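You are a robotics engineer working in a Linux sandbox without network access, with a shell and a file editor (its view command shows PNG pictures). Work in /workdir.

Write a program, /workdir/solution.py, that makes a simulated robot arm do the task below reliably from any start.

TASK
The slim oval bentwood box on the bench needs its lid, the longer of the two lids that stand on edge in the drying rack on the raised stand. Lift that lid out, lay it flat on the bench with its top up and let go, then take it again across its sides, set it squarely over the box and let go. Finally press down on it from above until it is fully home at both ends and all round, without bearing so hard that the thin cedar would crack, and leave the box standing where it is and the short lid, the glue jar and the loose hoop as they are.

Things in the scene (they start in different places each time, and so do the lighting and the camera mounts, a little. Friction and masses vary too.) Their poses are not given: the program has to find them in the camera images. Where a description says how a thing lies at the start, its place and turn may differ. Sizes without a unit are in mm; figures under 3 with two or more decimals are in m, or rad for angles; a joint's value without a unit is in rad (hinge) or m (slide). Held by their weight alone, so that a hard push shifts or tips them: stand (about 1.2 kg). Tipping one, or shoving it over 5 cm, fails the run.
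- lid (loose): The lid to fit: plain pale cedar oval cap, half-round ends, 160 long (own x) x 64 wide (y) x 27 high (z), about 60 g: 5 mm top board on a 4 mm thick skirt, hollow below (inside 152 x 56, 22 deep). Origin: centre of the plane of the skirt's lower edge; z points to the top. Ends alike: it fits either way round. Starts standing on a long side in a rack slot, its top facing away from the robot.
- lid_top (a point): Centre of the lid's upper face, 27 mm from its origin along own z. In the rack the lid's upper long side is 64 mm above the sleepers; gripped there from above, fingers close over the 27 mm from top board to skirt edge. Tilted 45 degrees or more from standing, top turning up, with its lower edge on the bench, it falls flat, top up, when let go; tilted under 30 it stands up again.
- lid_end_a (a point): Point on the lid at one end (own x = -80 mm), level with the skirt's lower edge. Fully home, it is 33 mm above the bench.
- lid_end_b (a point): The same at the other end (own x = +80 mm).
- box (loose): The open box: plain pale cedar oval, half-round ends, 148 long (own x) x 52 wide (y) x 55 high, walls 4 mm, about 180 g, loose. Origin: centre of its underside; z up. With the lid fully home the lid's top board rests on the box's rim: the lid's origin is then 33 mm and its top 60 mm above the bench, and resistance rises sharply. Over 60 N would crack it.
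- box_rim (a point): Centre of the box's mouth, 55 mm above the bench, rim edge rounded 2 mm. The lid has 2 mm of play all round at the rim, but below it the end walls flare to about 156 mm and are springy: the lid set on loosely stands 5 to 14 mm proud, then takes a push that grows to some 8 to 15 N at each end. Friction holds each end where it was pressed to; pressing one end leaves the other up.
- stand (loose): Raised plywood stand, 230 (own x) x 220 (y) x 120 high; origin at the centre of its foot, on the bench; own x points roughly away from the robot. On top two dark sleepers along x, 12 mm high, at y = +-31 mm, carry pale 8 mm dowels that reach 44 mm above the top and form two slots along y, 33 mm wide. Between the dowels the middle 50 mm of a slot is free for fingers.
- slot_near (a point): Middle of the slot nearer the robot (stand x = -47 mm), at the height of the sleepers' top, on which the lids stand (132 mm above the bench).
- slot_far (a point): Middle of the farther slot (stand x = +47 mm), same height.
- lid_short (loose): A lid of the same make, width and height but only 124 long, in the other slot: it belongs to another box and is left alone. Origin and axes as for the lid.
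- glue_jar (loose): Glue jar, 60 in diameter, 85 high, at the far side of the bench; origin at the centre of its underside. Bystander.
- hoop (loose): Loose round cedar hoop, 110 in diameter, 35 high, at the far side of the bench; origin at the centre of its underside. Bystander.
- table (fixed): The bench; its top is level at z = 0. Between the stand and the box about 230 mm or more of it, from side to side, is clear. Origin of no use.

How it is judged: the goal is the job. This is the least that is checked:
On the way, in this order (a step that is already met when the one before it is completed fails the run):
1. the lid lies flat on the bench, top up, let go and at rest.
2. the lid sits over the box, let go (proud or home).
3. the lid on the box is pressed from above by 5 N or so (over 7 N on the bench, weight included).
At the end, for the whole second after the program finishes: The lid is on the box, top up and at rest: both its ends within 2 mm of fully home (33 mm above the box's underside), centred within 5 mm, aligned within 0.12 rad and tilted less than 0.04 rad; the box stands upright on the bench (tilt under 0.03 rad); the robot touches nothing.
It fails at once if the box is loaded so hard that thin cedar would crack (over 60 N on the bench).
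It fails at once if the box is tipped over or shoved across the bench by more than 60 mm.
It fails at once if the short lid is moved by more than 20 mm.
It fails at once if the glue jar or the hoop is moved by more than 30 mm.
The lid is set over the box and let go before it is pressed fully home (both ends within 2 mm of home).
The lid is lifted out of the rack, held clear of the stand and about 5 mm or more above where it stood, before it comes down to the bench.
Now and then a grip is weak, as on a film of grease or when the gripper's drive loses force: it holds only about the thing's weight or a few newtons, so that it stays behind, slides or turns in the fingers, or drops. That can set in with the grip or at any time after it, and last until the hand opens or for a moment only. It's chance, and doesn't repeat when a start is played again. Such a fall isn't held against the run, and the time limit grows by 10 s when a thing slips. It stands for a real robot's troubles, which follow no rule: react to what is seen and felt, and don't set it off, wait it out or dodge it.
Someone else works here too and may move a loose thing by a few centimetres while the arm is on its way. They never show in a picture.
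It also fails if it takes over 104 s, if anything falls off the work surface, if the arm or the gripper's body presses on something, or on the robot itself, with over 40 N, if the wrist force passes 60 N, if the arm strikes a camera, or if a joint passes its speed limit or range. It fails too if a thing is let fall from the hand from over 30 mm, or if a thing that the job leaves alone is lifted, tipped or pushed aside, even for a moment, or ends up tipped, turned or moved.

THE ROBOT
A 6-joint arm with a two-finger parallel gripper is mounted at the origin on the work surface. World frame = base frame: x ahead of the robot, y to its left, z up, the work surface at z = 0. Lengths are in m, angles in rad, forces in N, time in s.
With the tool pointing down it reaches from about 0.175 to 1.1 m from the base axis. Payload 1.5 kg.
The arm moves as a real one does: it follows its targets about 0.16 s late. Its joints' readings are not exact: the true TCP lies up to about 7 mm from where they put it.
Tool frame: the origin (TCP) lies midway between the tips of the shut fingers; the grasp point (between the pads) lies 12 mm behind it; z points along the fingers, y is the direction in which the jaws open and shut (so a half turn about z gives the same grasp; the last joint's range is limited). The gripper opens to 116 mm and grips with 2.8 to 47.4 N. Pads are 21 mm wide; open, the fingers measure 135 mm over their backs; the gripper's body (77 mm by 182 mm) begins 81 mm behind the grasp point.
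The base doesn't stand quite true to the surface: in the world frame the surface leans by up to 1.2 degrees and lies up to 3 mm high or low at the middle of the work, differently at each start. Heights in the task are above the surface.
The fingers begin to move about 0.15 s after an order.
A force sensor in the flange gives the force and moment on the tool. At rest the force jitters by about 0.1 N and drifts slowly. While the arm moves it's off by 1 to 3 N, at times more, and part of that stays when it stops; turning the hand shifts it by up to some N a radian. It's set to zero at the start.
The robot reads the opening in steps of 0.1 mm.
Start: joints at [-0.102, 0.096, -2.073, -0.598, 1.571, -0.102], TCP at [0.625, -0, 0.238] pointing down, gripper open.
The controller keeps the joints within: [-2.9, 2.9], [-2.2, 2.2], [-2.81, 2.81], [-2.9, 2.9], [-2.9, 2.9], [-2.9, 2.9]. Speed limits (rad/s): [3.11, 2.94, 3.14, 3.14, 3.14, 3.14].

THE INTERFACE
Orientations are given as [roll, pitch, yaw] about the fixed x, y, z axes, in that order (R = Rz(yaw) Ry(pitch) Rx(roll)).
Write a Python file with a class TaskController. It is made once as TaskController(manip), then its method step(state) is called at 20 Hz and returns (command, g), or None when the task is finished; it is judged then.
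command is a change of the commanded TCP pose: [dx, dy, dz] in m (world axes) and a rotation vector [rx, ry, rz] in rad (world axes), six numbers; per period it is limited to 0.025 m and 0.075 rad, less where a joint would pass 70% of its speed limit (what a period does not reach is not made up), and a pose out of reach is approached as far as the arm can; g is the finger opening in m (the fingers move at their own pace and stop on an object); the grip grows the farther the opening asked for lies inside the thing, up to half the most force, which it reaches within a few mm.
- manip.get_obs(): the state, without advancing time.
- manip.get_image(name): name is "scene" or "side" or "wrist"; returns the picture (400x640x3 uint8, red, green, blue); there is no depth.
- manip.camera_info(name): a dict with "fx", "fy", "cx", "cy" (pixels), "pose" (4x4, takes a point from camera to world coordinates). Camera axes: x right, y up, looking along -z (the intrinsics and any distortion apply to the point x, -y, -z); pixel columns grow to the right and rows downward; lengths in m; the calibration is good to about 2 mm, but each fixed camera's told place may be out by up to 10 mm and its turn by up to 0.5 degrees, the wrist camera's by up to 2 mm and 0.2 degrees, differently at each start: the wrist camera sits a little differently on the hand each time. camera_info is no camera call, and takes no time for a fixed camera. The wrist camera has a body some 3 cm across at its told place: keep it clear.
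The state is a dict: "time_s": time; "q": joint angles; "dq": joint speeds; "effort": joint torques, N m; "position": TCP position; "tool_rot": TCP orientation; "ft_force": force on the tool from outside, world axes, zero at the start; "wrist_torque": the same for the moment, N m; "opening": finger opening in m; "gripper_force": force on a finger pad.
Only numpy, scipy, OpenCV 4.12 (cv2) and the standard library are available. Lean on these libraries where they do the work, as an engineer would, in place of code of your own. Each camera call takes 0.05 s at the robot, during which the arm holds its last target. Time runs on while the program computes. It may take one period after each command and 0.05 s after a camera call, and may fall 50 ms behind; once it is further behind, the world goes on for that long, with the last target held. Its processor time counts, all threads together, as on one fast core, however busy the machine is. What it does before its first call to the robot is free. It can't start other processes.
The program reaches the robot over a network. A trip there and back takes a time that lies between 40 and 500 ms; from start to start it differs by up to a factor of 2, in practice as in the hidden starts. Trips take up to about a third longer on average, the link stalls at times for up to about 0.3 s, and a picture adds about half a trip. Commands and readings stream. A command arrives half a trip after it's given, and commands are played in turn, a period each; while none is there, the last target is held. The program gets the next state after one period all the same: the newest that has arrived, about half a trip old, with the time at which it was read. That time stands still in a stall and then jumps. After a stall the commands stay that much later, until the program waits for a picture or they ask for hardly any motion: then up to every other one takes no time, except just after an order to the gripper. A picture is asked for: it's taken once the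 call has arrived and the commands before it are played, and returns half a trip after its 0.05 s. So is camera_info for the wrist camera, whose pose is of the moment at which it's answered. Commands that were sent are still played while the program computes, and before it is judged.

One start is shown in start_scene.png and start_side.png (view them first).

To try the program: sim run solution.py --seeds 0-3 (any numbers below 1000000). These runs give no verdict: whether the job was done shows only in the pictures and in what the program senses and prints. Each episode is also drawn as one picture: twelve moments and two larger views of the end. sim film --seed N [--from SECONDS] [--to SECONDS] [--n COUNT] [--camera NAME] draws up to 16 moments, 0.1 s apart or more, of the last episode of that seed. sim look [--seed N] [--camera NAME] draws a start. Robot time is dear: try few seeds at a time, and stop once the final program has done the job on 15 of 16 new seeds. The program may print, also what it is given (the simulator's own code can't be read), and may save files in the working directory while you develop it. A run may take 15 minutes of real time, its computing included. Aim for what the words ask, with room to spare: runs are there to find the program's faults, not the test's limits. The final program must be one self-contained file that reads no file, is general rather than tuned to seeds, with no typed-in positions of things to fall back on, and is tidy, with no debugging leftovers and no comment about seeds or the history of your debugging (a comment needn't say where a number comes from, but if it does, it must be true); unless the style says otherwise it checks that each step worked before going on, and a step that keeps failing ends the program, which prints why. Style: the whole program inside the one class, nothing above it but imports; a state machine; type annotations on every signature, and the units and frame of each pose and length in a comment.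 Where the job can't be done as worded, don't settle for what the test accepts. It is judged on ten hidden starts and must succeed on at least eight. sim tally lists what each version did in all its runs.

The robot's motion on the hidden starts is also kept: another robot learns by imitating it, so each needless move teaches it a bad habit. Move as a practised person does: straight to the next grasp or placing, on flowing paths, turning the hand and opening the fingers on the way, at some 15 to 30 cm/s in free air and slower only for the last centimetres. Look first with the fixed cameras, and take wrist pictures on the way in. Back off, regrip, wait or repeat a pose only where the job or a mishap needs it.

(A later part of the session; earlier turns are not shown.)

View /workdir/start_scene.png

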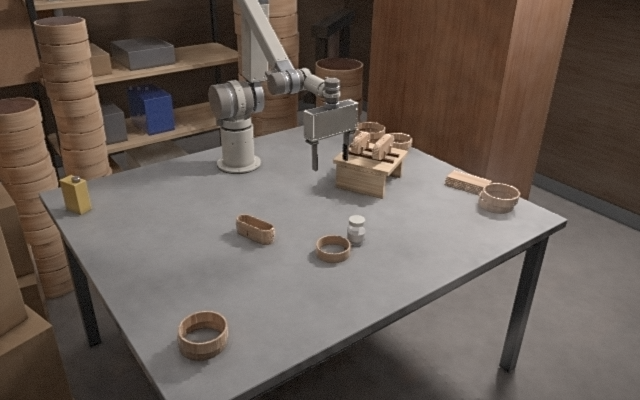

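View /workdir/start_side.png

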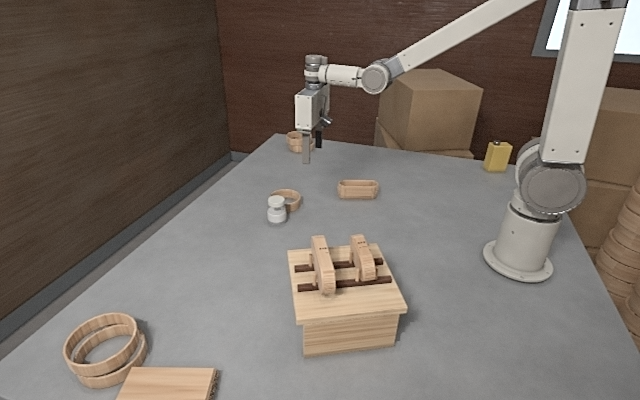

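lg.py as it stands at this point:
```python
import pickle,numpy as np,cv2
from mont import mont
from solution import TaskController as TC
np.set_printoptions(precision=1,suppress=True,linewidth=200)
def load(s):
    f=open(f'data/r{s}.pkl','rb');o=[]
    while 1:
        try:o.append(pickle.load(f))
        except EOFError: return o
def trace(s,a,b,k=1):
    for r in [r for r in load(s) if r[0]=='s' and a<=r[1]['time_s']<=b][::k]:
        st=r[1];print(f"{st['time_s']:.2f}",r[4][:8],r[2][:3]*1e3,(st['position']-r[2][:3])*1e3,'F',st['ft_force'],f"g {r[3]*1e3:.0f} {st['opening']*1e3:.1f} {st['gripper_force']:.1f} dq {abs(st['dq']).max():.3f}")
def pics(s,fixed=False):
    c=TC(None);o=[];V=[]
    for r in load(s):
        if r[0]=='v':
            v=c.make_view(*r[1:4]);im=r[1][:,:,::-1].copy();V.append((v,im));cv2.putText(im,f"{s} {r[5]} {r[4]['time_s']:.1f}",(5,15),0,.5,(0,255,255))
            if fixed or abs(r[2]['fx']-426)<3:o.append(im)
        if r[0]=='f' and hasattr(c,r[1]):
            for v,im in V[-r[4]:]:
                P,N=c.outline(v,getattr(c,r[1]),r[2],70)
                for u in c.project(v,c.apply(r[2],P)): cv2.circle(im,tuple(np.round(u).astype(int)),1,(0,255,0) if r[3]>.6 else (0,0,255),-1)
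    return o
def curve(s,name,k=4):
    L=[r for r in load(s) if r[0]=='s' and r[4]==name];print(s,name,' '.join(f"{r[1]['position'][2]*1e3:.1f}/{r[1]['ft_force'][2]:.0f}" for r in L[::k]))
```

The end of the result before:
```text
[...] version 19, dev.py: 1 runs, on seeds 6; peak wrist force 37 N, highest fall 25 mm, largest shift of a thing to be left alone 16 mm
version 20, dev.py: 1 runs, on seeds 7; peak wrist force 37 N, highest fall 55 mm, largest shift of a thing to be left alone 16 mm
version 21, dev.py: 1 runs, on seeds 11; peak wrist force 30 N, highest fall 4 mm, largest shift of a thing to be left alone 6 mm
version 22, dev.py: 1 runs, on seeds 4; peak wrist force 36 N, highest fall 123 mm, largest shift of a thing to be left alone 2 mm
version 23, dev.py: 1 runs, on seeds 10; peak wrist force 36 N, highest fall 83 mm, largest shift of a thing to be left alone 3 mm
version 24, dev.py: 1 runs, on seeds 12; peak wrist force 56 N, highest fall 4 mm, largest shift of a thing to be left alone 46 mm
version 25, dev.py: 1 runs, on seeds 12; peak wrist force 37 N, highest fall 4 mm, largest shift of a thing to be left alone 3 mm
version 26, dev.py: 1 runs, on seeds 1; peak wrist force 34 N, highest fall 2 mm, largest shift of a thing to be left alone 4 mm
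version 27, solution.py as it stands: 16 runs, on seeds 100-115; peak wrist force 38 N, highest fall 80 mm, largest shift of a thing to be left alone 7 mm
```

```bash
cd /workdir && sed -n 275,520p solution.py
```

```bash
cd /workdir && sed -n 520,726p solution.py
```

```bash
cd /workdir && ls data; python -c "
from lg import *
for s in (1,12,11):
    L=[r for r in load(s) if r[0]=='s' and r[4]=='lay_flat'];t=L[0][1]['time_s'];print(s);trace(s,t-2.2,t+1.8,2)
"
```

```text
        view = yield from self.wrist_view(exact=True)
        hand = self.read_pose()
        if not self.holding():
            print("The lid slipped beside the box.")
            return self.State.FIND_LID
        lid, quality = self.fit_loose_lid(view, self.pose(self.apply(hand, self.in_hand), self.yaw(hand)))
        self.hide(view, self.apply(lid, self.lid_shape[0]))
        self.box[2, 3] = self.bench_height()
        box, box_quality = self.locate(view, self.box_shape, self.box, 0.07, 0.5)
        moved = np.linalg.norm(box[:2, 3] - self.box[:2, 3])
        if box_quality > 0.4:
            self.box = box
        if min(quality, box_quality) < 0.65 or self.seen_share(view, self.box_shape, box) < 0.6:
            print("The lid and the box do not both show clearly.")
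            return self.State.SET_ON_BOX

        rim = self.stance_for(box @ self.pose([0.0, 0.0, self.BOX_HEIGHT]), lid, hand)
        if not (yield from self.move([(self.raised(rim, 0.026), 0.2), (self.raised(rim, 0.006), 0.07)], self.holding)):
            print("The lid slipped over the box.")
            return self.State.CHECK_SEAT
        yield from self.settle()
        trim = rim[:3] + (0.0, 0.0, 0.006) - self.obs["position"]
        yield self.stance + (trim[0], trim[1], 0.0, 0.0, 0.0, 0.0)
        felt = yield from self.lower(rim[2] + trim[2] - 0.012, 0.016, 3.5)
        # A lid that only grazes the rim drops into place when let go, so one more sighting is enough.
        if felt is not None and felt > rim[2] - 0.003 and not (self.touched_rim and moved < 0.004):
            print("The lid met the rim.")
            self.touched_rim = True
            yield from self.move([(self.raised(rim, 0.015), self.NEAR)])
            return self.State.SET_ON_BOX
        self.touched_rim = False
        yield from self.let_go(self.SIDE_OPENING)
        return self.State.CHECK_SEAT

    def check_seat(self) -> Step:
        """Checks that the lid, let go, sits over the box with its skirt below the rim at both ends."""
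        self.opening = self.SIDE_OPENING
        self.lid = self.box @ self.pose([0.0, 0.0, self.HOME + 0.009])
        yield from self.move([(self.raised(self.above_lid(), 0.005), 0.15)])
        view = yield from self.wrist_view()
        lid, quality = self.fit_loose_lid(view, self.lid)
        if quality < 0.7:
            across, _ = self.locate(view, self.lid_shape, self.lid @ self.pose([0.0, 0.0, 0.01]), 0.06, 0.5, lean=0.02)
            lid, quality = self.fit_loose_lid(view, across)
        if quality < 0.55 or lid[2, 3] < self.box[2, 3] + 0.02:
            print("The lid does not show on the box.")
            return self.State.FIND_LID
        self.lid = lid
        if self.proud().max() < 0.019 and np.linalg.norm(lid[:2, 3] - self.box[:2, 3]) < 0.012:
            self.press_at = 0.0
            return self.State.PRESS
        print("The lid sits askew on the box.")
        self.in_hand = np.array([0.0, 0.0, self.SIDE_HEIGHT])
        if not (yield from self.take(self.flat_grasp(), self.SIDE_OPENING, self.LID_WIDTH)):
            return self.State.CHECK_SEAT
        return self.State.SET_ON_BOX

    def press(self) -> Step:
        """Presses on the lid's top with the shut fingers until it resists hard."""
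        self.opening = 0.0
        top = self.apply(self.top_face(self.lid), np.array([self.press_at, 0.0, 0.0]))
        ready = self.upright(top + (0.0, 0.0, 0.004), self.stance[3])
        yield from self.move([(self.raised(ready, 0.012), self.NEAR), (ready, 0.035)])
        yield from self.settle()
        firm = yield from self.push(self.PRESS_FORCE if self.press_at == 0.0 else 0.8 * self.PRESS_FORCE)
        if not firm:
            print("The fingers met no firm resistance.")
            return self.State.CHECK_SEAT
        self.lid[:3, :3] = self.box[:3, :3]
        self.lid[2, 3] = self.obs["position"][2] - self.LID_HEIGHT
        unbent = ready.copy()
        unbent[2] = self.obs["position"][2]
        yield from self.move([(unbent, 0.04), (self.above_lid(), 0.12)])
        return self.State.CHECK_HOME

    def check_home(self) -> Step:
        """Checks that both ends are down, and has an end that stands up pressed again."""
        view = yield from self.wrist_view()
        lid, quality = self.fit_loose_lid(view, self.lid)
        if quality < 0.6:
            return self.State.CHECK_SEAT
        self.lid = lid
        proud = self.proud()
        if proud.mean() > 0.008:
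            print("The lid has not gone down over the box.")
            return self.State.CHECK_SEAT
        excess = max(np.ptp(proud), proud.max())
        if excess > 0.003 and self.visits[self.State.PRESS] < 3:
            print("An end of the lid stands up.")
            self.press_at = 0.05 if proud[1] > proud[0] else -0.05
            return self.State.PRESS
        if excess > 0.004:
            raise self.Failure("an end of the lid stays up")
        print("The lid is home.")
        return self.State.DONE

    def find_lid(self) -> Step:
        """Rises over the place where the lid was lost and finds how it has come to rest."""
        lost = self.obs["position"].copy()
        self.opening = 0.116
        risen = self.stance.copy()
        risen[2] = max(risen[2], self.OVERVIEW - 0.04)
        if not self.left_rack and self.clearances(lost[None])[0] < 0.03:
            yield from self.move([(risen, 0.2)])
            return self.State.TAKE_FROM_RACK
        aim = (lost + self.spot[:3, 3]) / 2 if self.clearances(lost[None])[0] < 0.03 else lost
        yield from self.move([(risen, self.FAST), (self.upright([*aim[:2], self.OVERVIEW], risen[3]), self.FAST)])
        views = [(yield from self.wrist_view())]
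        found = self.spot_lid(views, self.grid(np.array([*aim[:2], self.bench_height()]), (0.24, 0.24), 0.006), 4.0)
        if found is None:
            views = [self.fixed_view(name) for name in ("scene", "side")]
            found = self.spot_lid(views, self.grid(self.spot[:3, 3], (0.35, 0.55), 0.01), 2.0)
        if found is None and not self.left_rack:
            return self.State.TAKE_FROM_RACK
        if found is None:
            raise self.Failure("the lid does not show on the bench")
        self.lid, standing = found
        if standing:
            return self.State.TAKE_FROM_BENCH
        self.opening = self.SIDE_OPENING
        above = self.above_lid()
        yield from self.move([(self.raised(above, 0.15), self.FAST), (above, 0.2)])
        return self.State.TAKE_BY_SIDES

    def take_from_bench(self) -> Step:
        """Sees which way the lid, standing on the bench after a fall, faces and grips it from above."""
        aside = self.lid[:3, 1] * np.sign(self.lid[:2, 1] @ (self.stance[:2] - self.lid[:2, 3]))
        place = self.lid[:3, 3] + 0.19 * aside + (0.0, 0.0, 0.22)
        yield from self.move([(self.upright(place, self.nearest_yaw(self.yaw(self.lid), place)), self.FAST)])
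        view = yield from self.wrist_view()
        lid, quality = self.locate(view, self.standing_shape, self.lid, 0.04, 0.3, lean=0.01)
        if quality < 0.65:
            return self.State.FIND_LID
        toward = np.sign(lid[:3, 1] @ aside)
        face = lid @ self.pose([0.0, toward * self.LID_HEIGHT / 2, self.LID_WIDTH / 2])
        hollow = self.hollow_contrast(view, face[:, [0, 2, 1, 3]]) > self.HOLLOW
        self.lid, self.facing = lid, self.yaw(lid) + (-toward if hollow else toward) * np.pi / 2
        grasp, opening = self.plan_grasp(self.standing_grasp(lid), self.LID_HEIGHT, self.EDGE_OPENING)
        if not (yield from self.take(grasp, opening, self.LID_HEIGHT)):
            return self.State.TAKE_FROM_BENCH
        return self.State.LAY_FLAT

    def turn_over(self) -> Step:
        """Turns the lid, held upside down by its sides, end over end at the clear spot."""
        def at(outward: float, height: float, pitch: float = 0.0) -> np.ndarray:
            """Stance in the spot's upright plane: TCP outward of the spot and above the bench (m), pitch (rad)."""
            return np.array([*self.apply(self.spot, np.array([outward, 0.0, bench + height])),
                             self.yaw(self.spot), pitch, 0.0])

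        self.spot = self.choose_spot(hand_width=0.19)
        bench = (self.lid[2, 3] + self.bench_height()) / 2
        middle = -0.05 - self.in_hand[0]
        held = yield from self.move([(self.raised(self.stance, 0.2), self.FAST), (at(middle, 0.19), self.FAST),
                                     (at(middle, 0.04), self.FAST), (at(middle, 0.012), self.NEAR)], self.holding)
        if not held:
            return self.State.FIND_LID
        yield from self.let_go(0.09)
        # Take it near its inner end with the hand leaning back, and swing the outer end down and under.
        yield from self.move([(at(-0.08, 0.014, -0.68), self.NEAR)])
        if not (yield from self.close_on(self.LID_WIDTH)):
            return self.State.FIND_LID
        swing = [(at(-0.09, 0.09, -0.3), 0.15), (at(-0.13, 0.15, 0.3), 0.15), (at(-0.16, 0.135, 1.3), 0.15)]
        # That end then trails on the bench, which turns the lid in the fingers until it lies flat.
        glide = [(at(outward, height, pitch), self.NEAR) for outward, height, pitch in (
            (-0.135, 0.112, 1.3), (-0.09, 0.09, 1.2), (-0.055, 0.06, 0.8), (-0.03, 0.035, 0.4), (-0.02, 0.012, 0.0))]
        if not (yield from self.move(swing + glide, self.holding)):
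            return self.State.FIND_LID
        yield from self.let_go(self.SIDE_OPENING)
        self.lid = self.spot @ self.pose([-0.055, 0.0, bench])
        yield from self.move([(self.above_lid(), 0.15)])
        return self.State.TAKE_BY_SIDES

    # -------------------------------------------------------------- planning

    def bench_height(self) -> float:
        """World z of the bench near the middle of the work, m, where it is nearer zero than at the stand."""
        return float(self.stand[2, 3]) / 3

    def choose_spot(self, hand_width: float = 0.09) -> np.ndarray:
        """Pose on the bench between stand and box with most room for the lid, the leaning hand and the wrist.

        hand_width is the hand's extent across the direction in which it leans, m.
        """
        # The areas that come low, m: lid and hand in the spot's frame, the wrist's pitch joint
        # in a frame that lies in the arm's plane under the hand's flange.
        lid = self.oval(self.LID_LENGTH, 0.1, (0.0,))[:, [1, 0, 2]] - (0.027, 0.0, 0.0)
        hand = self.block(np.linspace(-0.24, 0.0, 9), np.linspace(-0.5, 0.5, 7) * hand_width, (0.0,))
        joint = self.block(np.linspace(-0.165, -0.05, 5), np.linspace(-0.105, 0.05, 6), (0.0,))
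        bearings = [np.arctan2(thing[1, 3], thing[0, 3]) for thing in (self.stand, self.box)]
        best, best_score = np.eye(4), -np.inf
        for bearing in np.linspace(*bearings, 29)[5:-3]:
            for reach in (0.555, 0.585):  # from the base axis, m; any nearer, the wrist folds to its limit
                place = reach * np.array([np.cos(bearing), np.sin(bearing), 0.0])
                for skew in (0.0, -0.2, 0.2, -0.4, 0.4):
                    spot = self.pose(place, self.arm_heading(place) + skew)
                    flange = self.apply(spot, np.array([-0.195, 0.0, 0.0]))
                    wrist = self.pose(flange, self.arm_heading(flange))
                    room = min(self.clearances(np.vstack([self.apply(spot, np.vstack([lid, hand])),
                                                          self.apply(wrist, joint)])))
                    score = min(room, 0.06) + 0.05 * room - 0.015 * abs(skew)
                    if score > best_score:
                        best, best_score = spot, score
        return best

    def clearances(self, points: np.ndarray) -> tuple[float, float, float]:
        """Least level distance of world points from the stand, the box and the hoop, m."""
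        by_stand, by_box = (np.abs(self.apply(np.linalg.inv(thing), points)[:, :2]) for thing in (self.stand, self.box))
        return ((by_stand - (0.115, 0.11)).max(axis=1).min(),
                np.linalg.norm(np.maximum(by_box - (0.052, 0.0), 0.0), axis=1).min() - 0.026,
                np.linalg.norm(points[:, :2] - self.hoop[:2, 3], axis=1).min() - 0.055)

    def plan_grasp(self, middle: np.ndarray, width: float, opening: float) -> tuple[np.ndarray, float]:
        """The stance and opening (m) nearest to the given ones that keep the hand off the other things.

        The stance middle is for the middle of a lid that is width (m) wide between the jaws.
        """
        body = np.array([(x, y, 0.0) for x in (-0.039, 0.039) for y in np.linspace(-0.091, 0.091, 7)])
        best, best_room = (middle, opening), -np.inf
        for shift in (0.0, 0.02, -0.02, 0.035, -0.035):
            for gap in (opening, width + 0.012):
                stance = middle + shift * np.array([np.cos(middle[3]), np.sin(middle[3]), 0.0, 0.0, 0.0, 0.0])
                hand = self.tool_pose(stance)
                fingers = self.block((-0.011, 0.011), (-gap / 2 - 0.012, -gap / 2, gap / 2, gap / 2 + 0.012), (0.0,))
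                room = min(*self.clearances(self.apply(hand, fingers)), self.clearances(self.apply(hand, body))[0])
                if room > 0.008:
                    return stance, gap
                if room > best_room:
                    best, best_room = (stance, gap), room
        if best_room < -0.002:
            raise self.Failure("the lid has fallen where the hand has no room to take it")
        return best

    def rack_yaw(self) -> float:
        """Of the two hand yaws that suit the rack, the one with less turning over the whole job, rad."""
        costs = {}
        for quarter in (np.pi / 2, -np.pi / 2):
            rack, lay = self.yaw(self.stand) + quarter, self.yaw(self.spot) + quarter
            box = self.nearest_yaw(self.yaw(self.box), self.box[:3, 3], lay)
            if abs(rack - self.arm_heading(self.stand[:3, 3])) < self.WRIST_RANGE + 0.15:
                costs[rack] = abs(rack - self.stance[3]) + abs(box - lay)
        return min(costs, key=costs.get)

    def nearest_yaw(self, yaw: float, place: np.ndarray, start: Optional[float] = None) -> float:
        """The hand yaw, equal to yaw up to half turns, nearest to start that the wrist reaches at place."""
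        start = self.stance[3] if start is None else start
        arm = self.arm_heading(place)
```

```text
        arm = self.arm_heading(place)
        options = yaw + np.pi * np.arange(-3, 4)
        limit = max(self.WRIST_RANGE, min(abs(start - arm) + 0.15, 2.82))
        options = options[np.abs(options - arm) < limit]
        return float(options[np.abs(options - start).argmin()])

    def stance_for(self, goal: np.ndarray, lid: np.ndarray, hand: np.ndarray) -> np.ndarray:
        """The stance that puts the lid, seen at pose lid with the tool at pose hand, at the pose goal."""
        stance = self.stance.copy()
        stance[3] += (self.yaw(goal) - self.yaw(lid) + np.pi / 2) % np.pi - np.pi / 2
        pitch = np.arcsin(lid[2, 0])
        stance[4] = pitch if abs(pitch) > 0.04 else 0.0  # a lid that has turned in the fingers is levelled
        in_hand = self.apply(np.linalg.inv(hand), lid[:3, 3])
        stance[:3] = goal[:3, 3] - self.tool_pose(stance)[:3, :3] @ in_hand
        return stance

    def top_face(self, lid: np.ndarray) -> np.ndarray:
        """Pose of the middle of the lid's top face."""
        return lid @ self.pose([0.0, 0.0, self.LID_HEIGHT])

    def proud(self) -> np.ndarray:
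        """Height of the lid's -x and +x ends above fully home, m."""
        ends = self.apply(self.lid, np.array([[-0.5, 0.0, 0.0], [0.5, 0.0, 0.0]]) * self.LID_LENGTH)
        return self.apply(np.linalg.inv(self.box), ends)[:, 2] - self.HOME

    def standing_grasp(self, foot: np.ndarray) -> np.ndarray:
        """The stance that grips from above the lid standing on the origin of the pose foot."""
        place = self.apply(foot, np.array([0.0, 0.0, self.LID_WIDTH - self.EDGE_DEPTH]))
        return self.upright(place, self.nearest_yaw(self.facing + np.pi / 2, place))

    def flat_grasp(self) -> np.ndarray:
        """The stance that grips the lid, top up, across the middle of its sides."""
        place = self.apply(self.lid, np.array([0.0, 0.0, self.SIDE_HEIGHT]))
        return self.upright(place, self.nearest_yaw(self.yaw(self.lid), place))

    def above_lid(self) -> np.ndarray:
        """The stance from which the wrist camera sees the whole flat lid."""
        place = self.lid[:3, 3] + (0.0, 0.0, self.LID_HEIGHT + self.LOOK_ABOVE)
        return self.upright(place, self.nearest_yaw(self.yaw(self.lid), place))

    # ---------------------------------------------------------------- motion

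    def move(self, legs: Sequence[tuple[np.ndarray, float]],
             check: Optional[Callable[[], bool]] = None, opening: Optional[tuple[int, float]] = None) -> Motion:
        """Flows through (stance, speed in m/s) legs; brakes and returns False if check fails.

        opening, as (period, width in m), sets the fingers on the way.
        """
        points = np.array([self.stance] + [stance for stance, _ in legs])
        change = np.diff(points, axis=0)
        durations = np.maximum(np.linalg.norm(change[:, :3], axis=1) / [speed for _, speed in legs],
                               np.linalg.norm(change[:, 3:] / self.TURN_RATES, axis=1))
        times = np.r_[0.0, np.cumsum(durations + 1e-6)]
        ticks = np.arange(-3, times[-1] / self.PERIOD + 4) * self.PERIOD
        path = np.column_stack([np.interp(ticks, times, axis) for axis in points.T])
        path = ndimage.convolve1d(path, np.array([1, 2, 2.5, 2.5, 2.5, 2, 1]) / 13.5, axis=0, mode="nearest")
        for tick, stance in enumerate(path[1:]):
            if opening is not None and tick >= opening[0]:
                self.opening = opening[1]
            if check is not None and not check():
                velocity = stance - self.stance
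                for share in (0.75, 0.5, 0.25):
                    yield self.stance + share * velocity
                return False
            yield stance
        return True

    def hold(self, periods: int) -> Motion:
        """Keeps the stance for some periods."""
        for _ in range(periods):
            yield self.stance

    def settle(self) -> Motion:
        """Keeps the stance until the readings show the arm at rest there."""
        for _ in range(20):
            error = np.linalg.norm(self.obs["position"] - self.stance[:3])
            if self.fresh and error < 0.003 and np.abs(self.obs["dq"]).max() < 0.025:
                return
            yield self.stance

    def lower(self, floor: float, speed: float, force: float) -> Motion:
        """Sinks toward TCP height floor (m) at speed (m/s); returns the height at which force (N) was met."""
        rest = self.obs["ft_force"][2]
        for _ in range(200):
            if self.obs["ft_force"][2] - rest > force:
                return float(self.obs["position"][2])
            if self.stance[2] <= floor + 1e-6:
                break
            yield self.raised(self.stance, -min(speed * self.PERIOD * self.fresh, self.stance[2] - floor))
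        return None

    def push(self, force: float) -> Motion:
        """Bears down until the load reaches force (N); returns whether it did."""
        rest, place = self.obs["ft_force"].copy(), self.obs["position"][:2].copy()
        unfelt: deque = deque(maxlen=8)    # latest steps, m, whose force cannot have been read yet
        floor = self.obs["position"][2] - 0.025
        for _ in range(300):
            load = self.obs["ft_force"] - rest
            if load[2] > force:
                return True
            if self.obs["position"][2] < floor:
                break
            change = np.zeros(6)
            if self.fresh:
                room = (force + 11.0 - load[2]) / self.STIFFNESS
                unfelt.append(max(0.0, min(room - sum(unfelt), room / 8, 0.00028)))
                # The arm bends outward under load: keep the fingertips in place and free of side force.
                change[:2] = 0.07 * (place - self.obs["position"][:2] + 1e-4 * load[:2])
                change[2] = -unfelt[-1]
            yield self.stance + change
        return False

    def take(self, grasp: np.ndarray, opening: float, width: float) -> Motion:
        """Comes down to grasp at opening (m) and closes on width (m); backs off and returns False if not firm."""
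        self.opening = opening
        yield from self.move([(self.raised(grasp, 0.04), 0.18), (grasp, self.NEAR)])
        for _ in range(2):
            if (yield from self.close_on(width)):
                return True
            between = abs(self.obs["opening"] - width) < 0.005
            yield from self.let_go(opening)
            if not between:
                break
        yield from self.move([(self.raised(grasp, 0.055), 0.15)])
        return False

    def close_on(self, width: float) -> Motion:
        """Closes the fingers on width (m); returns whether they hold that firmly."""
        yield from self.hold(2)
        self.opening = width - 0.012
        for _ in range(24):
            yield self.stance
            if self.obs["gripper_force"] > 12.0 or self.obs["opening"] < width - 0.008:
                break
        if abs(self.obs["opening"] - width) < 0.005 and self.obs["gripper_force"] > 12.0:
            return True
        print("The grip is not firm.")
        return False

    def holding(self) -> bool:
        """Whether something still keeps the closing fingers apart."""
        return self.obs["opening"] > self.opening + 0.004

    def let_go(self, opening: float) -> Motion:
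        """Opens the fingers toward opening (m) and waits until they are off the lid."""
        enough = min(self.obs["opening"] + 0.006, opening - 0.002)
        self.opening = opening
        for _ in range(30):
            yield self.stance
            if self.obs["opening"] > enough:
                return
        raise self.Failure("the fingers do not open")

    # ---------------------------------------------------------------- vision

    def fixed_view(self, name: str) -> View:
        """A picture from a fixed camera."""
        info = self.manip.camera_info(name)
        return self.make_view(self.manip.get_image(name), info, info["pose"])

    def wrist_view(self, exact: bool = False) -> Generator[np.ndarray, None, View]:
        """A wrist picture once the arm has caught up; if exact, its last creep is waited for too."""
        yield from self.hold(5)
        if exact:
            yield from self.settle()
        return self.wrist_picture()

    def wrist_picture(self) -> View:
        """A wrist picture, taken now, with the fingers masked out."""
        image = self.manip.get_image("wrist")
        self.obs = self.manip.get_obs()
        hand = self.read_pose()
        error = np.abs(self.difference(hand, self.target))
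        if np.abs(self.obs["dq"]).max() < 0.03 and (error[:3].max() > 0.003 or error[3:].max() > 0.012):
            self.target = hand  # the robot cut some commands short; the next one makes up for it
        view = self.make_view(image, self.wrist_info, hand @ self.mount)
        gap = self.obs["opening"] / 2
        for side in (-1, 1):  # finger and its carrier, tool frame, m
            finger = self.block((-0.0105, 0.0105), (side * gap, side * (gap + 0.011)), (-0.093, 0.0))
            carrier = self.block((-0.013, 0.013), (side * gap, side * (gap + 0.04)), (-0.1, -0.088))
            self.hide(view, self.apply(hand, finger))
            self.hide(view, self.apply(hand, carrier))
        view.free[-28:] = 0.0
        return view

    def make_view(self, image: np.ndarray, info: dict[str, Any], camera: np.ndarray) -> View:
        """Tells wood from bench by its ratio of red to blue; camera is the camera's pose."""
        colour = cv2.GaussianBlur(image.astype(np.float32), (0, 0), 0.7) + 4.0
        ratio = np.log(colour[..., 0] / colour[..., 2])
        bench = float(np.percentile(ratio[120::4, ::4], 25))
        free = np.zeros_like(ratio)
        free[4:-4, 4:-4] = 1.0
        return self.View(np.linalg.inv(camera), np.array([info["fx"], -info["fy"]]),
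                         np.array([info["cx"], info["cy"]]), colour,
                         np.clip((ratio - bench - 0.08) / 0.15, 0.0, 1.0),
                         colour[..., 0] - float(np.exp(bench)) * colour[..., 2], free)

    def hide(self, view: View, corners: np.ndarray) -> None:
        """Masks out the convex body with these world corners, and a margin round it."""
        hull = cv2.convexHull(np.round(self.project(view, corners)).astype(np.int32))
        cv2.fillConvexPoly(view.free, hull, 0.0)
        cv2.polylines(view.free, [hull], True, 0.0, 16)

    def outline(self, view: View, shape: Shape, pose: np.ndarray, count: int) -> tuple[np.ndarray, np.ndarray]:
        """Points on the shape's silhouette (own frame, m) and their outward normals in the picture."""
        hulls = []
        for part in shape:
```

```text
cur.pkl
p0_0.pkl
p0_1.pkl
p0_10.pkl
p0_11.pkl
p0_2.pkl
p0_3.pkl
p0_4.pkl
p0_5.pkl
p0_6.pkl
p0_7.pkl
p0_8.pkl
p0_9.pkl
p1_0.pkl
p1_1.pkl
p1_2.pkl
p1_3.pkl
p1_4.pkl
p1_5.pkl
p1_6.pkl
p1_7.pkl
p2_0.pkl
r1.pkl
r10.pkl
r1006.pkl
r1010.pkl
r11.pkl
r12.pkl
r2.pkl
r3.pkl
r4.pkl
r5.pkl
r6.pkl
r7.pkl
r8.pkl
r9.pkl
1
2.27 take_fro [491.8 183.  270. ] [ 7.2 -2.5  6.2] F [2.5 6.6 0.6] g 116 116.0 0.0 dq 0.181
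2.57 take_fro [490.1 183.3 268. ] [ 3.5 -1.1  3.8] F [ 1.8  6.7 -0.3] g 62 116.0 0.0 dq 0.010
2.66 take_fro [484.4 184.5 261.1] [ 8.7 -2.1 10.2] F [1.9 6.5 0. ] g 62 116.0 0.0 dq 0.006
2.77 take_fro [474.6 186.4 249.5] [17.8 -3.8 21.2] F [1.9 6.6 0.4] g 62 116.0 0.0 dq 0.024
2.87 take_fro [463.2 188.7 235.8] [25.9 -5.7 31.4] F [2.3 6.8 0.4] g 62 107.9 0.0 dq 0.117
2.96 take_fro [452.6 190.8 222.5] [31.9 -6.6 39. ] F [1.7 5.9 1.1] g 62 96.5 0.0 dq 0.242
3.07 take_fro [445.6 192.2 211. ] [29.2 -5.9 38.8] F [1.6 6.4 0.6] g 62 82.3 0.0 dq 0.330
3.16 take_fro [442.7 192.8 201.6] [21.5 -4.6 35.7] F [3.  5.4 0. ] g 62 70.4 0.0 dq 0.342
3.26 take_fro [442.4 192.9 193.4] [11.1 -2.7 30.9] F [ 2.6  6.6 -0.5] g 62 63.0 0.0 dq 0.303
3.37 take_fro [442.4 192.9 185.4] [ 3.5 -1.1 28.5] F [1.1 6.8 0.2] g 62 62.1 0.0 dq 0.300
3.47 take_fro [442.4 192.9 178.1] [ 1.  -0.2 27.1] F [2.1 6.3 0.7] g 62 62.0 0.0 dq 0.264
3.57 take_fro [442.4 192.9 173.1] [ 0.8  0.  23.1] F [ 1.7  6.2 -0.4] g 62 62.0 0.0 dq 0.252
3.67 take_fro [442.4 192.9 171.1] [ 0.9  0.  16.3] F [1.6 6.6 0.1] g 62 62.0 0.0 dq 0.237
3.77 take_fro [442.4 192.9 170.9] [ 0.5 -0.1  8.7] F [ 1.8  7.5 -1. ] g 62 62.0 0.0 dq 0.186
3.86 take_fro [442.4 192.9 170.9] [ 0.1 -0.2  3.7] F [ 1.8  6.5 -0.1] g 15 62.0 0.0 dq 0.112
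3.97 take_fro [442.4 192.9 170.9] [ 0.2 -0.1  1.2] F [2.2 6.4 0.3] g 15 62.0 0.0 dq 0.042
4.07 take_fro [442.4 192.9 170.9] [ 0.5 -0.1  1.1] F [2.2 6.9 0.5] g 15 62.0 0.0 dq 0.013
4.16 take_fro [442.4 192.9 170.9] [0.7 0.  1.2] F [1.8 6.5 0.2] g 15 59.9 0.0 dq 0.003
4.27 take_fro [442.4 192.9 170.9] [ 0.7 -0.   1.2] F [1.7 6.5 0.1] g 15 47.8 0.0 dq 0.003
4.37 take_fro [442.4 192.9 170.9] [0.8 0.  1.3] F [1.7 6.5 0.1] g 15 35.0 0.0 dq 0.002
4.46 lay_flat [442.4 192.9 171.4] [0.9 0.  0.9] F [ 1.8  6.2 -0.3] g 15 26.7 23.7 dq 0.004
4.57 lay_flat [442.4 192.9 175.1] [ 0.8  0.  -2.9] F [ 1.8  6.5 -0.7] g 15 26.7 23.7 dq 0.003
4.65 lay_flat [442.4 192.9 183.3] [  0.8   0.  -11.1] F [ 1.8  6.1 -0.5] g 15 26.7 23.7 dq 0.002
4.77 lay_flat [442.4 192.9 195.7] [  0.8   0.  -23.5] F [ 1.8  6.8 -0.8] g 15 26.7 23.7 dq 0.003
4.87 lay_flat [442.4 192.9 212.5] [ -1.1  -0.6 -40. ] F [ 8.2  5.  -2.1] g 15 26.7 23.7 dq 0.192
4.97 lay_flat [443.3 190.1 231.5] [ -5.2   1.2 -53.8] F [ 4.   4.5 -2.9] g 15 26.7 23.7 dq 0.351
5.05 lay_flat [447.  179.6 245.5] [ -8.7  11.8 -57.3] F [ 1.8  6.2 -1.6] g 15 26.7 23.7 dq 0.411
5.17 lay_flat [453.7 160.7 250.6] [-14.7  31.  -43.4] F [ 1.9  6.4 -1. ] g 15 26.7 23.7 dq 0.449
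5.27 lay_flat [461.9 137.4 250.9] [-20.8  52.7 -25.2] F [ 2.1  7.6 -1.5] g 15 26.7 23.7 dq 0.343
5.37 lay_flat [470.2 113.9 250.9] [-24.1  67.4  -9.5] F [ 1.1  7.5 -0. ] g 15 26.7 23.7 dq 0.291
5.47 lay_flat [478.5  90.3 250.9] [-22.1  74.2   1.8] F [1.6 7.3 0.9] g 15 26.7 23.7 dq 0.677
5.57 lay_flat [486.7  66.7 250.9] [-22.6  75.9   3.5] F [3.1 7.6 1.1] g 15 26.7 23.7 dq 0.877
5.67 lay_flat [494.9  43.6 248.8] [-23.4  75.7   4.4] F [ 1.1  6.3 -0.2] g 15 26.7 23.7 dq 1.042
5.77 lay_flat [502.6  21.7 241.6] [-22.8  74.2  13.1] F [0.  7.5 0.1] g 15 26.7 23.7 dq 1.175
5.87 lay_flat [509.9   0.8 229.3] [-21.2  71.7  26.9] F [0.3 7.5 0.7] g 15 26.7 23.7 dq 1.295
5.97 lay_flat [517.  -19.5 214.8] [-19.7  68.4  39.5] F [-1.8  6.8  0.9] g 15 26.7 23.7 dq 1.441
6.07 lay_flat [523.6 -38.2 199.6] [-18.1  64.9  48. ] F [0.1 6.8 2.5] g 15 26.7 23.7 dq 1.582
6.17 lay_flat [528.  -50.7 182.2] [-14.9  56.3  53.9] F [-0.8  6.8  1.6] g 15 26.7 23.7 dq 1.674
6.26 lay_flat [529.8 -55.9 162.1] [-10.1  42.6  60.8] F [-1.2  8.5  1.9] g 15 26.7 23.7 dq 1.694
12
2.70 take_fro [ 586.1 -196.3  268.2] [2.8 0.6 2.8] F [ 0.4  2.4 -0.4] g 62 116.0 0.0 dq 0.006
2.70 take_fro [ 579.3 -195.4  262.3] [ 9.5 -0.2  8.8] F [ 0.4  2.4 -0.4] g 62 116.0 0.0 dq 0.006
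2.92 take_fro [ 567.9 -194.   252.2] [20.8 -2.2 19. ] F [ 0.9  2.6 -0.2] g 62 116.0 0.0 dq 0.003
3.02 take_fro [ 554.4 -192.4  240.4] [34.2 -4.  30.8] F [ 0.7  2.3 -0.3] g 62 116.0 0.0 dq 0.004
3.12 take_fro [ 541.2 -190.8  228.6] [47.3 -6.1 42.6] F [1.  2.3 0.2] g 62 113.2 0.0 dq 0.013
3.23 take_fro [ 530.6 -189.5  217.6] [55.4 -7.7 51.8] F [0.4 2.  0.7] g 62 101.8 0.0 dq 0.190
3.32 take_fro [ 524.8 -188.8  207.9] [52.9 -7.4 53.8] F [1.4 1.9 1. ] g 62 90.0 0.0 dq 0.373
3.42 take_fro [ 523.4 -188.6  199.5] [39.5 -5.2 48.9] F [ 1.3  1.9 -0. ] g 62 75.9 0.0 dq 0.403
3.52 take_fro [ 523.4 -188.6  191.5] [26.2 -3.5 45.1] F [0.  2.5 0.8] g 62 64.6 0.0 dq 0.383
3.61 take_fro [ 523.4 -188.6  183.6] [16.2 -2.3 43.6] F [0.3 2.3 0.3] g 62 62.4 0.0 dq 0.339
3.72 take_fro [ 523.4 -188.6  177.4] [ 6.5 -1.1 38.5] F [ 0.3  2.3 -1.2] g 62 62.1 0.0 dq 0.258
3.82 take_fro [ 523.4 -188.6  173.9] [ 2.6 -0.6 35.1] F [-0.7  1.9 -0.1] g 62 62.0 0.0 dq 0.242
3.92 take_fro [ 523.4 -188.6  173.1] [ 1.9 -0.6 27.4] F [-0.7  2.9  0.1] g 62 62.0 0.0 dq 0.218
4.03 take_fro [ 523.4 -188.6  173.1] [ 1.5 -0.5 17.9] F [0.4 2.7 0.5] g 62 62.0 0.0 dq 0.202
4.12 take_fro [ 523.4 -188.6  173.1] [ 0.8 -0.2  9.3] F [ 0.1  2.4 -0.1] g 15 62.0 0.0 dq 0.157
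4.22 take_fro [ 523.4 -188.6  173.1] [0.4 0.1 3.9] F [ 0.1  2.6 -0. ] g 15 62.0 0.0 dq 0.095
4.31 take_fro [ 523.4 -188.6  173.1] [0.3 0.1 1.5] F [ 0.4  2.6 -0.3] g 15 62.0 0.0 dq 0.046
4.42 take_fro [ 523.4 -188.6  173.1] [ 0.6 -0.   1.2] F [0.5 2.4 0.2] g 15 62.0 0.0 dq 0.012
4.53 take_fro [ 523.4 -188.6  173.1] [ 0.8 -0.1  1.3] F [0.1 2.4 0. ] g 15 53.9 0.0 dq 0.002
4.62 take_fro [ 523.4 -188.6  173.1] [ 0.8 -0.1  1.3] F [-0.2  2.4  0.2] g 15 42.4 0.0 dq 0.002
4.72 take_fro [ 523.4 -188.6  173.1] [ 0.8 -0.1  1.3] F [-0.3  2.3 -0.1] g 15 28.4 0.0 dq 0.007
4.82 lay_flat [ 523.4 -188.6  174.9] [ 0.9 -0.2 -0.4] F [ 0.2  2.5 -0.1] g 15 26.6 23.7 dq 0.003
4.92 lay_flat [ 523.4 -188.6  180.9] [ 0.9 -0.1 -6.4] F [0.3 2.5 0.1] g 15 26.6 23.7 dq 0.003
5.03 lay_flat [ 523.4 -188.6  191.2] [  0.8  -0.1 -16.8] F [0.4 2.3 1.9] g 15 26.6 23.7 dq 0.004
5.12 lay_flat [ 523.4 -188.6  205.7] [  0.7  -0.1 -31.3] F [0.6 1.9 2.4] g 15 26.6 23.7 dq 0.002
5.22 lay_flat [ 523.5 -188.1  224.4] [ -0.8   0.1 -49.8] F [ 0.2  2.4 -0.8] g 15 26.6 23.7 dq 0.217
5.32 lay_flat [ 524.5 -182.6  241.7] [ -4.5  -4.  -62.8] F [ 1.8  2.3 -2.5] g 15 26.6 23.7 dq 0.268
5.42 lay_flat [ 526.8 -169.7  251.3] [ -6.8 -17.  -58.3] F [-0.7  2.6 -1.8] g 15 26.6 23.7 dq 0.383
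5.52 lay_flat [ 530.2 -150.5  253.1] [ -9.4 -36.6 -44.3] F [ 0.3  1.9 -0.8] g 15 26.6 23.7 dq 0.388
5.62 lay_flat [ 533.9 -129.9  253.1] [-11.6 -56.3 -24.2] F [ 0.4  2.5 -1.7] g 15 26.6 23.7 dq 0.328
5.72 lay_flat [ 537.5 -109.3  253.1] [-12.2 -71.8  -8.7] F [ 0.1  1.1 -1.5] g 15 26.6 23.7 dq 0.303
5.83 lay_flat [541.2 -88.7 253.1] [ -9.9 -77.9   2.7] F [1.3 1.4 1.1] g 15 26.6 23.7 dq 0.701
5.92 lay_flat [544.8 -68.2 252.5] [-11.1 -80.7   4.1] F [0.8 1.4 0.4] g 15 26.6 23.7 dq 0.882
6.03 lay_flat [548.4 -47.8 247.6] [-11.7 -78.8   7.9] F [ 0.3  2.  -1.3] g 15 26.6 23.7 dq 1.033
6.12 lay_flat [552.  -27.8 236.5] [-11.4 -78.4  18.7] F [-0.1  1.1  0.2] g 15 26.6 23.7 dq 1.133
6.22 lay_flat [555.5  -7.9 220.8] [-10.8 -77.8  36.5] F [-0.7  2.4 -0.1] g 15 26.6 23.7 dq 1.259
6.32 lay_flat [558.8  10.7 204. ] [ -9.9 -77.6  53.1] F [ 0.1  1.5 -0.6] g 15 26.6 23.7 dq 1.392
6.41 lay_flat [561.1  23.5 185.6] [ -8.2 -71.6  65.8] F [ 1.4  1.2 -1. ] g 15 26.6 23.7 dq 1.554
6.52 lay_flat [562.1  29.1 165.1] [ -4.9 -55.5  72.9] F [0.3 1.3 0. ] g 15 26.6 23.7 dq 1.692
11
2.71 take_fro [486.8 218.5 267.7] [ 0.1 -0.4  3.6] F [ 2.  -0.2  0.4] g 62 116.0 0.0 dq 0.004
2.84 take_fro [490.9 217.3 259.7] [-4.3  1.  11.3] F [ 2.5 -0.   0.9] g 62 116.0 0.0 dq 0.005
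2.93 take_fro [497.9 215.3 246.3] [-11.6   3.2  24.6] F [2.2 0.1 1. ] g 62 116.0 0.0 dq 0.003
3.04 take_fro [506.1 212.9 230.4] [-20.1   5.5  40. ] F [2.2 0.6 1.3] g 62 112.4 0.0 dq 0.027
3.14 take_fro [513.6 210.8 215.4] [-25.    8.4  51.1] F [1.5 0.4 1.6] g 62 100.7 0.0 dq 0.247
3.23 take_fro [518.4 209.4 202.8] [-25.8   9.8  54.9] F [ 1.6 -0.4  0.6] g 62 88.9 0.0 dq 0.296
3.33 take_fro [520.2 208.9 193.1] [-21.    8.3  51. ] F [ 2.8  0.6 -0.1] g 62 75.9 0.0 dq 0.368
3.44 take_fro [520.3 208.9 184.9] [-13.3   5.7  42.2] F [3.2 0.3 0.9] g 62 64.2 0.0 dq 0.375
3.54 take_fro [520.3 208.9 176.9] [-7.2  3.7 35.6] F [ 2.3 -0.6  1.2] g 62 62.2 0.0 dq 0.330
3.64 take_fro [520.3 208.9 169.7] [-3.4  2.4 30.7] F [2.2 1.3 0.6] g 62 62.0 0.0 dq 0.280
3.72 take_fro [520.3 208.9 165.1] [-1.7  1.7 28.3] F [ 1.5  0.9 -0.1] g 62 62.0 0.0 dq 0.247
3.72 take_fro [520.3 208.9 163.3] [-1.7  1.7 30.1] F [ 1.5  0.9 -0.1] g 62 62.0 0.0 dq 0.247
3.94 take_fro [520.3 208.9 163.2] [-0.1  0.5 13. ] F [2.2 0.8 0.5] g 62 62.0 0.0 dq 0.163
4.04 take_fro [520.3 208.9 163.2] [-0.5  0.   8. ] F [2.1 0.1 0.5] g 15 62.0 0.0 dq 0.054
4.13 take_fro [520.3 208.9 163.2] [0.2 0.  7. ] F [ 1.5 -0.1  0.7] g 15 62.0 0.0 dq 0.088
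4.23 take_fro [520.3 208.9 163.2] [1.  0.1 5. ] F [2.  0.8 0.8] g 15 62.0 0.0 dq 0.072
4.33 take_fro [520.3 208.9 163.2] [ 0.5 -0.   2.2] F [ 1.8 -0.3 -0.1] g 15 62.0 0.0 dq 0.038
4.43 take_fro [520.3 208.9 163.2] [ 0.3 -0.1  0.9] F [2.4 0.2 0.3] g 15 62.0 0.0 dq 0.016
4.51 take_fro [520.3 208.9 163.2] [ 0.4 -0.1  0.8] F [1.9 0.4 0.7] g 15 59.1 0.0 dq 0.006
4.63 take_fro [520.3 208.9 163.2] [ 0.5 -0.1  0.9] F [2.4 0.2 0.7] g 15 44.6 0.0 dq 0.003
4.73 take_fro [520.3 208.9 163.2] [ 0.5 -0.   0.9] F [ 2.5 -0.   0.8] g 15 31.6 0.0 dq 0.002
4.84 lay_flat [520.3 208.9 163.6] [ 0.5 -0.1  0.5] F [2.5 0.  0.7] g 15 26.3 23.7 dq 0.002
4.94 lay_flat [520.3 208.9 167.4] [ 0.5 -0.1 -3.3] F [2.5 0.1 0.5] g 15 26.3 23.7 dq 0.004
5.03 lay_flat [520.3 208.9 175.6] [  0.5  -0.1 -11.5] F [2.8 0.3 0.7] g 15 26.3 23.7 dq 0.002
5.14 lay_flat [520.3 208.9 188. ] [  0.5  -0.1 -23.9] F [2.4 0.2 0.6] g 15 26.3 23.7 dq 0.002
5.24 lay_flat [520.3 208.9 204.8] [  0.5  -0.1 -40.7] F [2.9 0.2 0.2] g 15 26.3 23.7 dq 0.019
5.33 lay_flat [520.4 205.9 223.8] [ -1.8   2.3 -58.9] F [ 1.4  0.3 -1.3] g 15 26.3 23.7 dq 0.225
5.43 lay_flat [520.6 194.3 237.8] [ -4.5  13.1 -65.2] F [ 3.1 -1.  -1.5] g 15 26.5 23.7 dq 0.300
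5.53 lay_flat [521.1 173.4 242.9] [ -3.7  34.4 -54.9] F [2.2 1.2 0.3] g 15 26.3 23.7 dq 0.394
5.62 lay_flat [521.6 147.7 243.2] [ -3.2  59.9 -38.7] F [ 1.6  0.8 -0.6] g 15 26.3 23.7 dq 0.382
5.74 lay_flat [522.2 121.7 243.2] [ -1.9  79.5 -17.6] F [ 1.7 -0.6 -0.4] g 15 26.3 23.7 dq 0.337
5.83 lay_flat [522.8  95.7 243.2] [ 1.  93.6 -3.1] F [2.  0.5 0.2] g 15 26.3 23.7 dq 0.429
5.94 lay_flat [523.3  69.7 243.2] [ 2.9 97.4  4.4] F [2.7 0.9 1. ] g 15 26.3 23.7 dq 0.617
6.01 lay_flat [523.9  43.9 242.5] [  2.  106.9   5.1] F [ 1.6  1.3 -0.7] g 15 26.3 23.7 dq 0.746
6.13 lay_flat [524.4  19.1 238.1] [ 1.3 99.6  8.5] F [1.7 1.6 0.3] g 15 26.3 23.7 dq 0.949
6.23 lay_flat [524.9  -4.5 229. ] [ 1.5 97.4 17.4] F [ 1.3  0.9 -0.4] g 15 26.3 23.7 dq 1.087
6.33 lay_flat [525.4 -27.3 216.7] [ 1.8 94.3 29.9] F [ 1.   0.5 -1.9] g 15 26.3 23.7 dq 1.206
6.44 lay_flat [525.9 -49.8 203.9] [ 2.6 88.7 43.9] F [-0.6  0.9  0.5] g 15 26.3 23.7 dq 1.375
6.53 lay_flat [526.3 -68.5 189.5] [ 3.  86.7 54.6] F [-1.   2.3  0.2] g 15 26.3 23.7 dq 1.476
6.64 lay_flat [526.5 -79.1 171.9] [ 3.6 69.7 61. ] F [-0.9  2.8  1.2] g 15 26.3 23.7 dq 1.584
```

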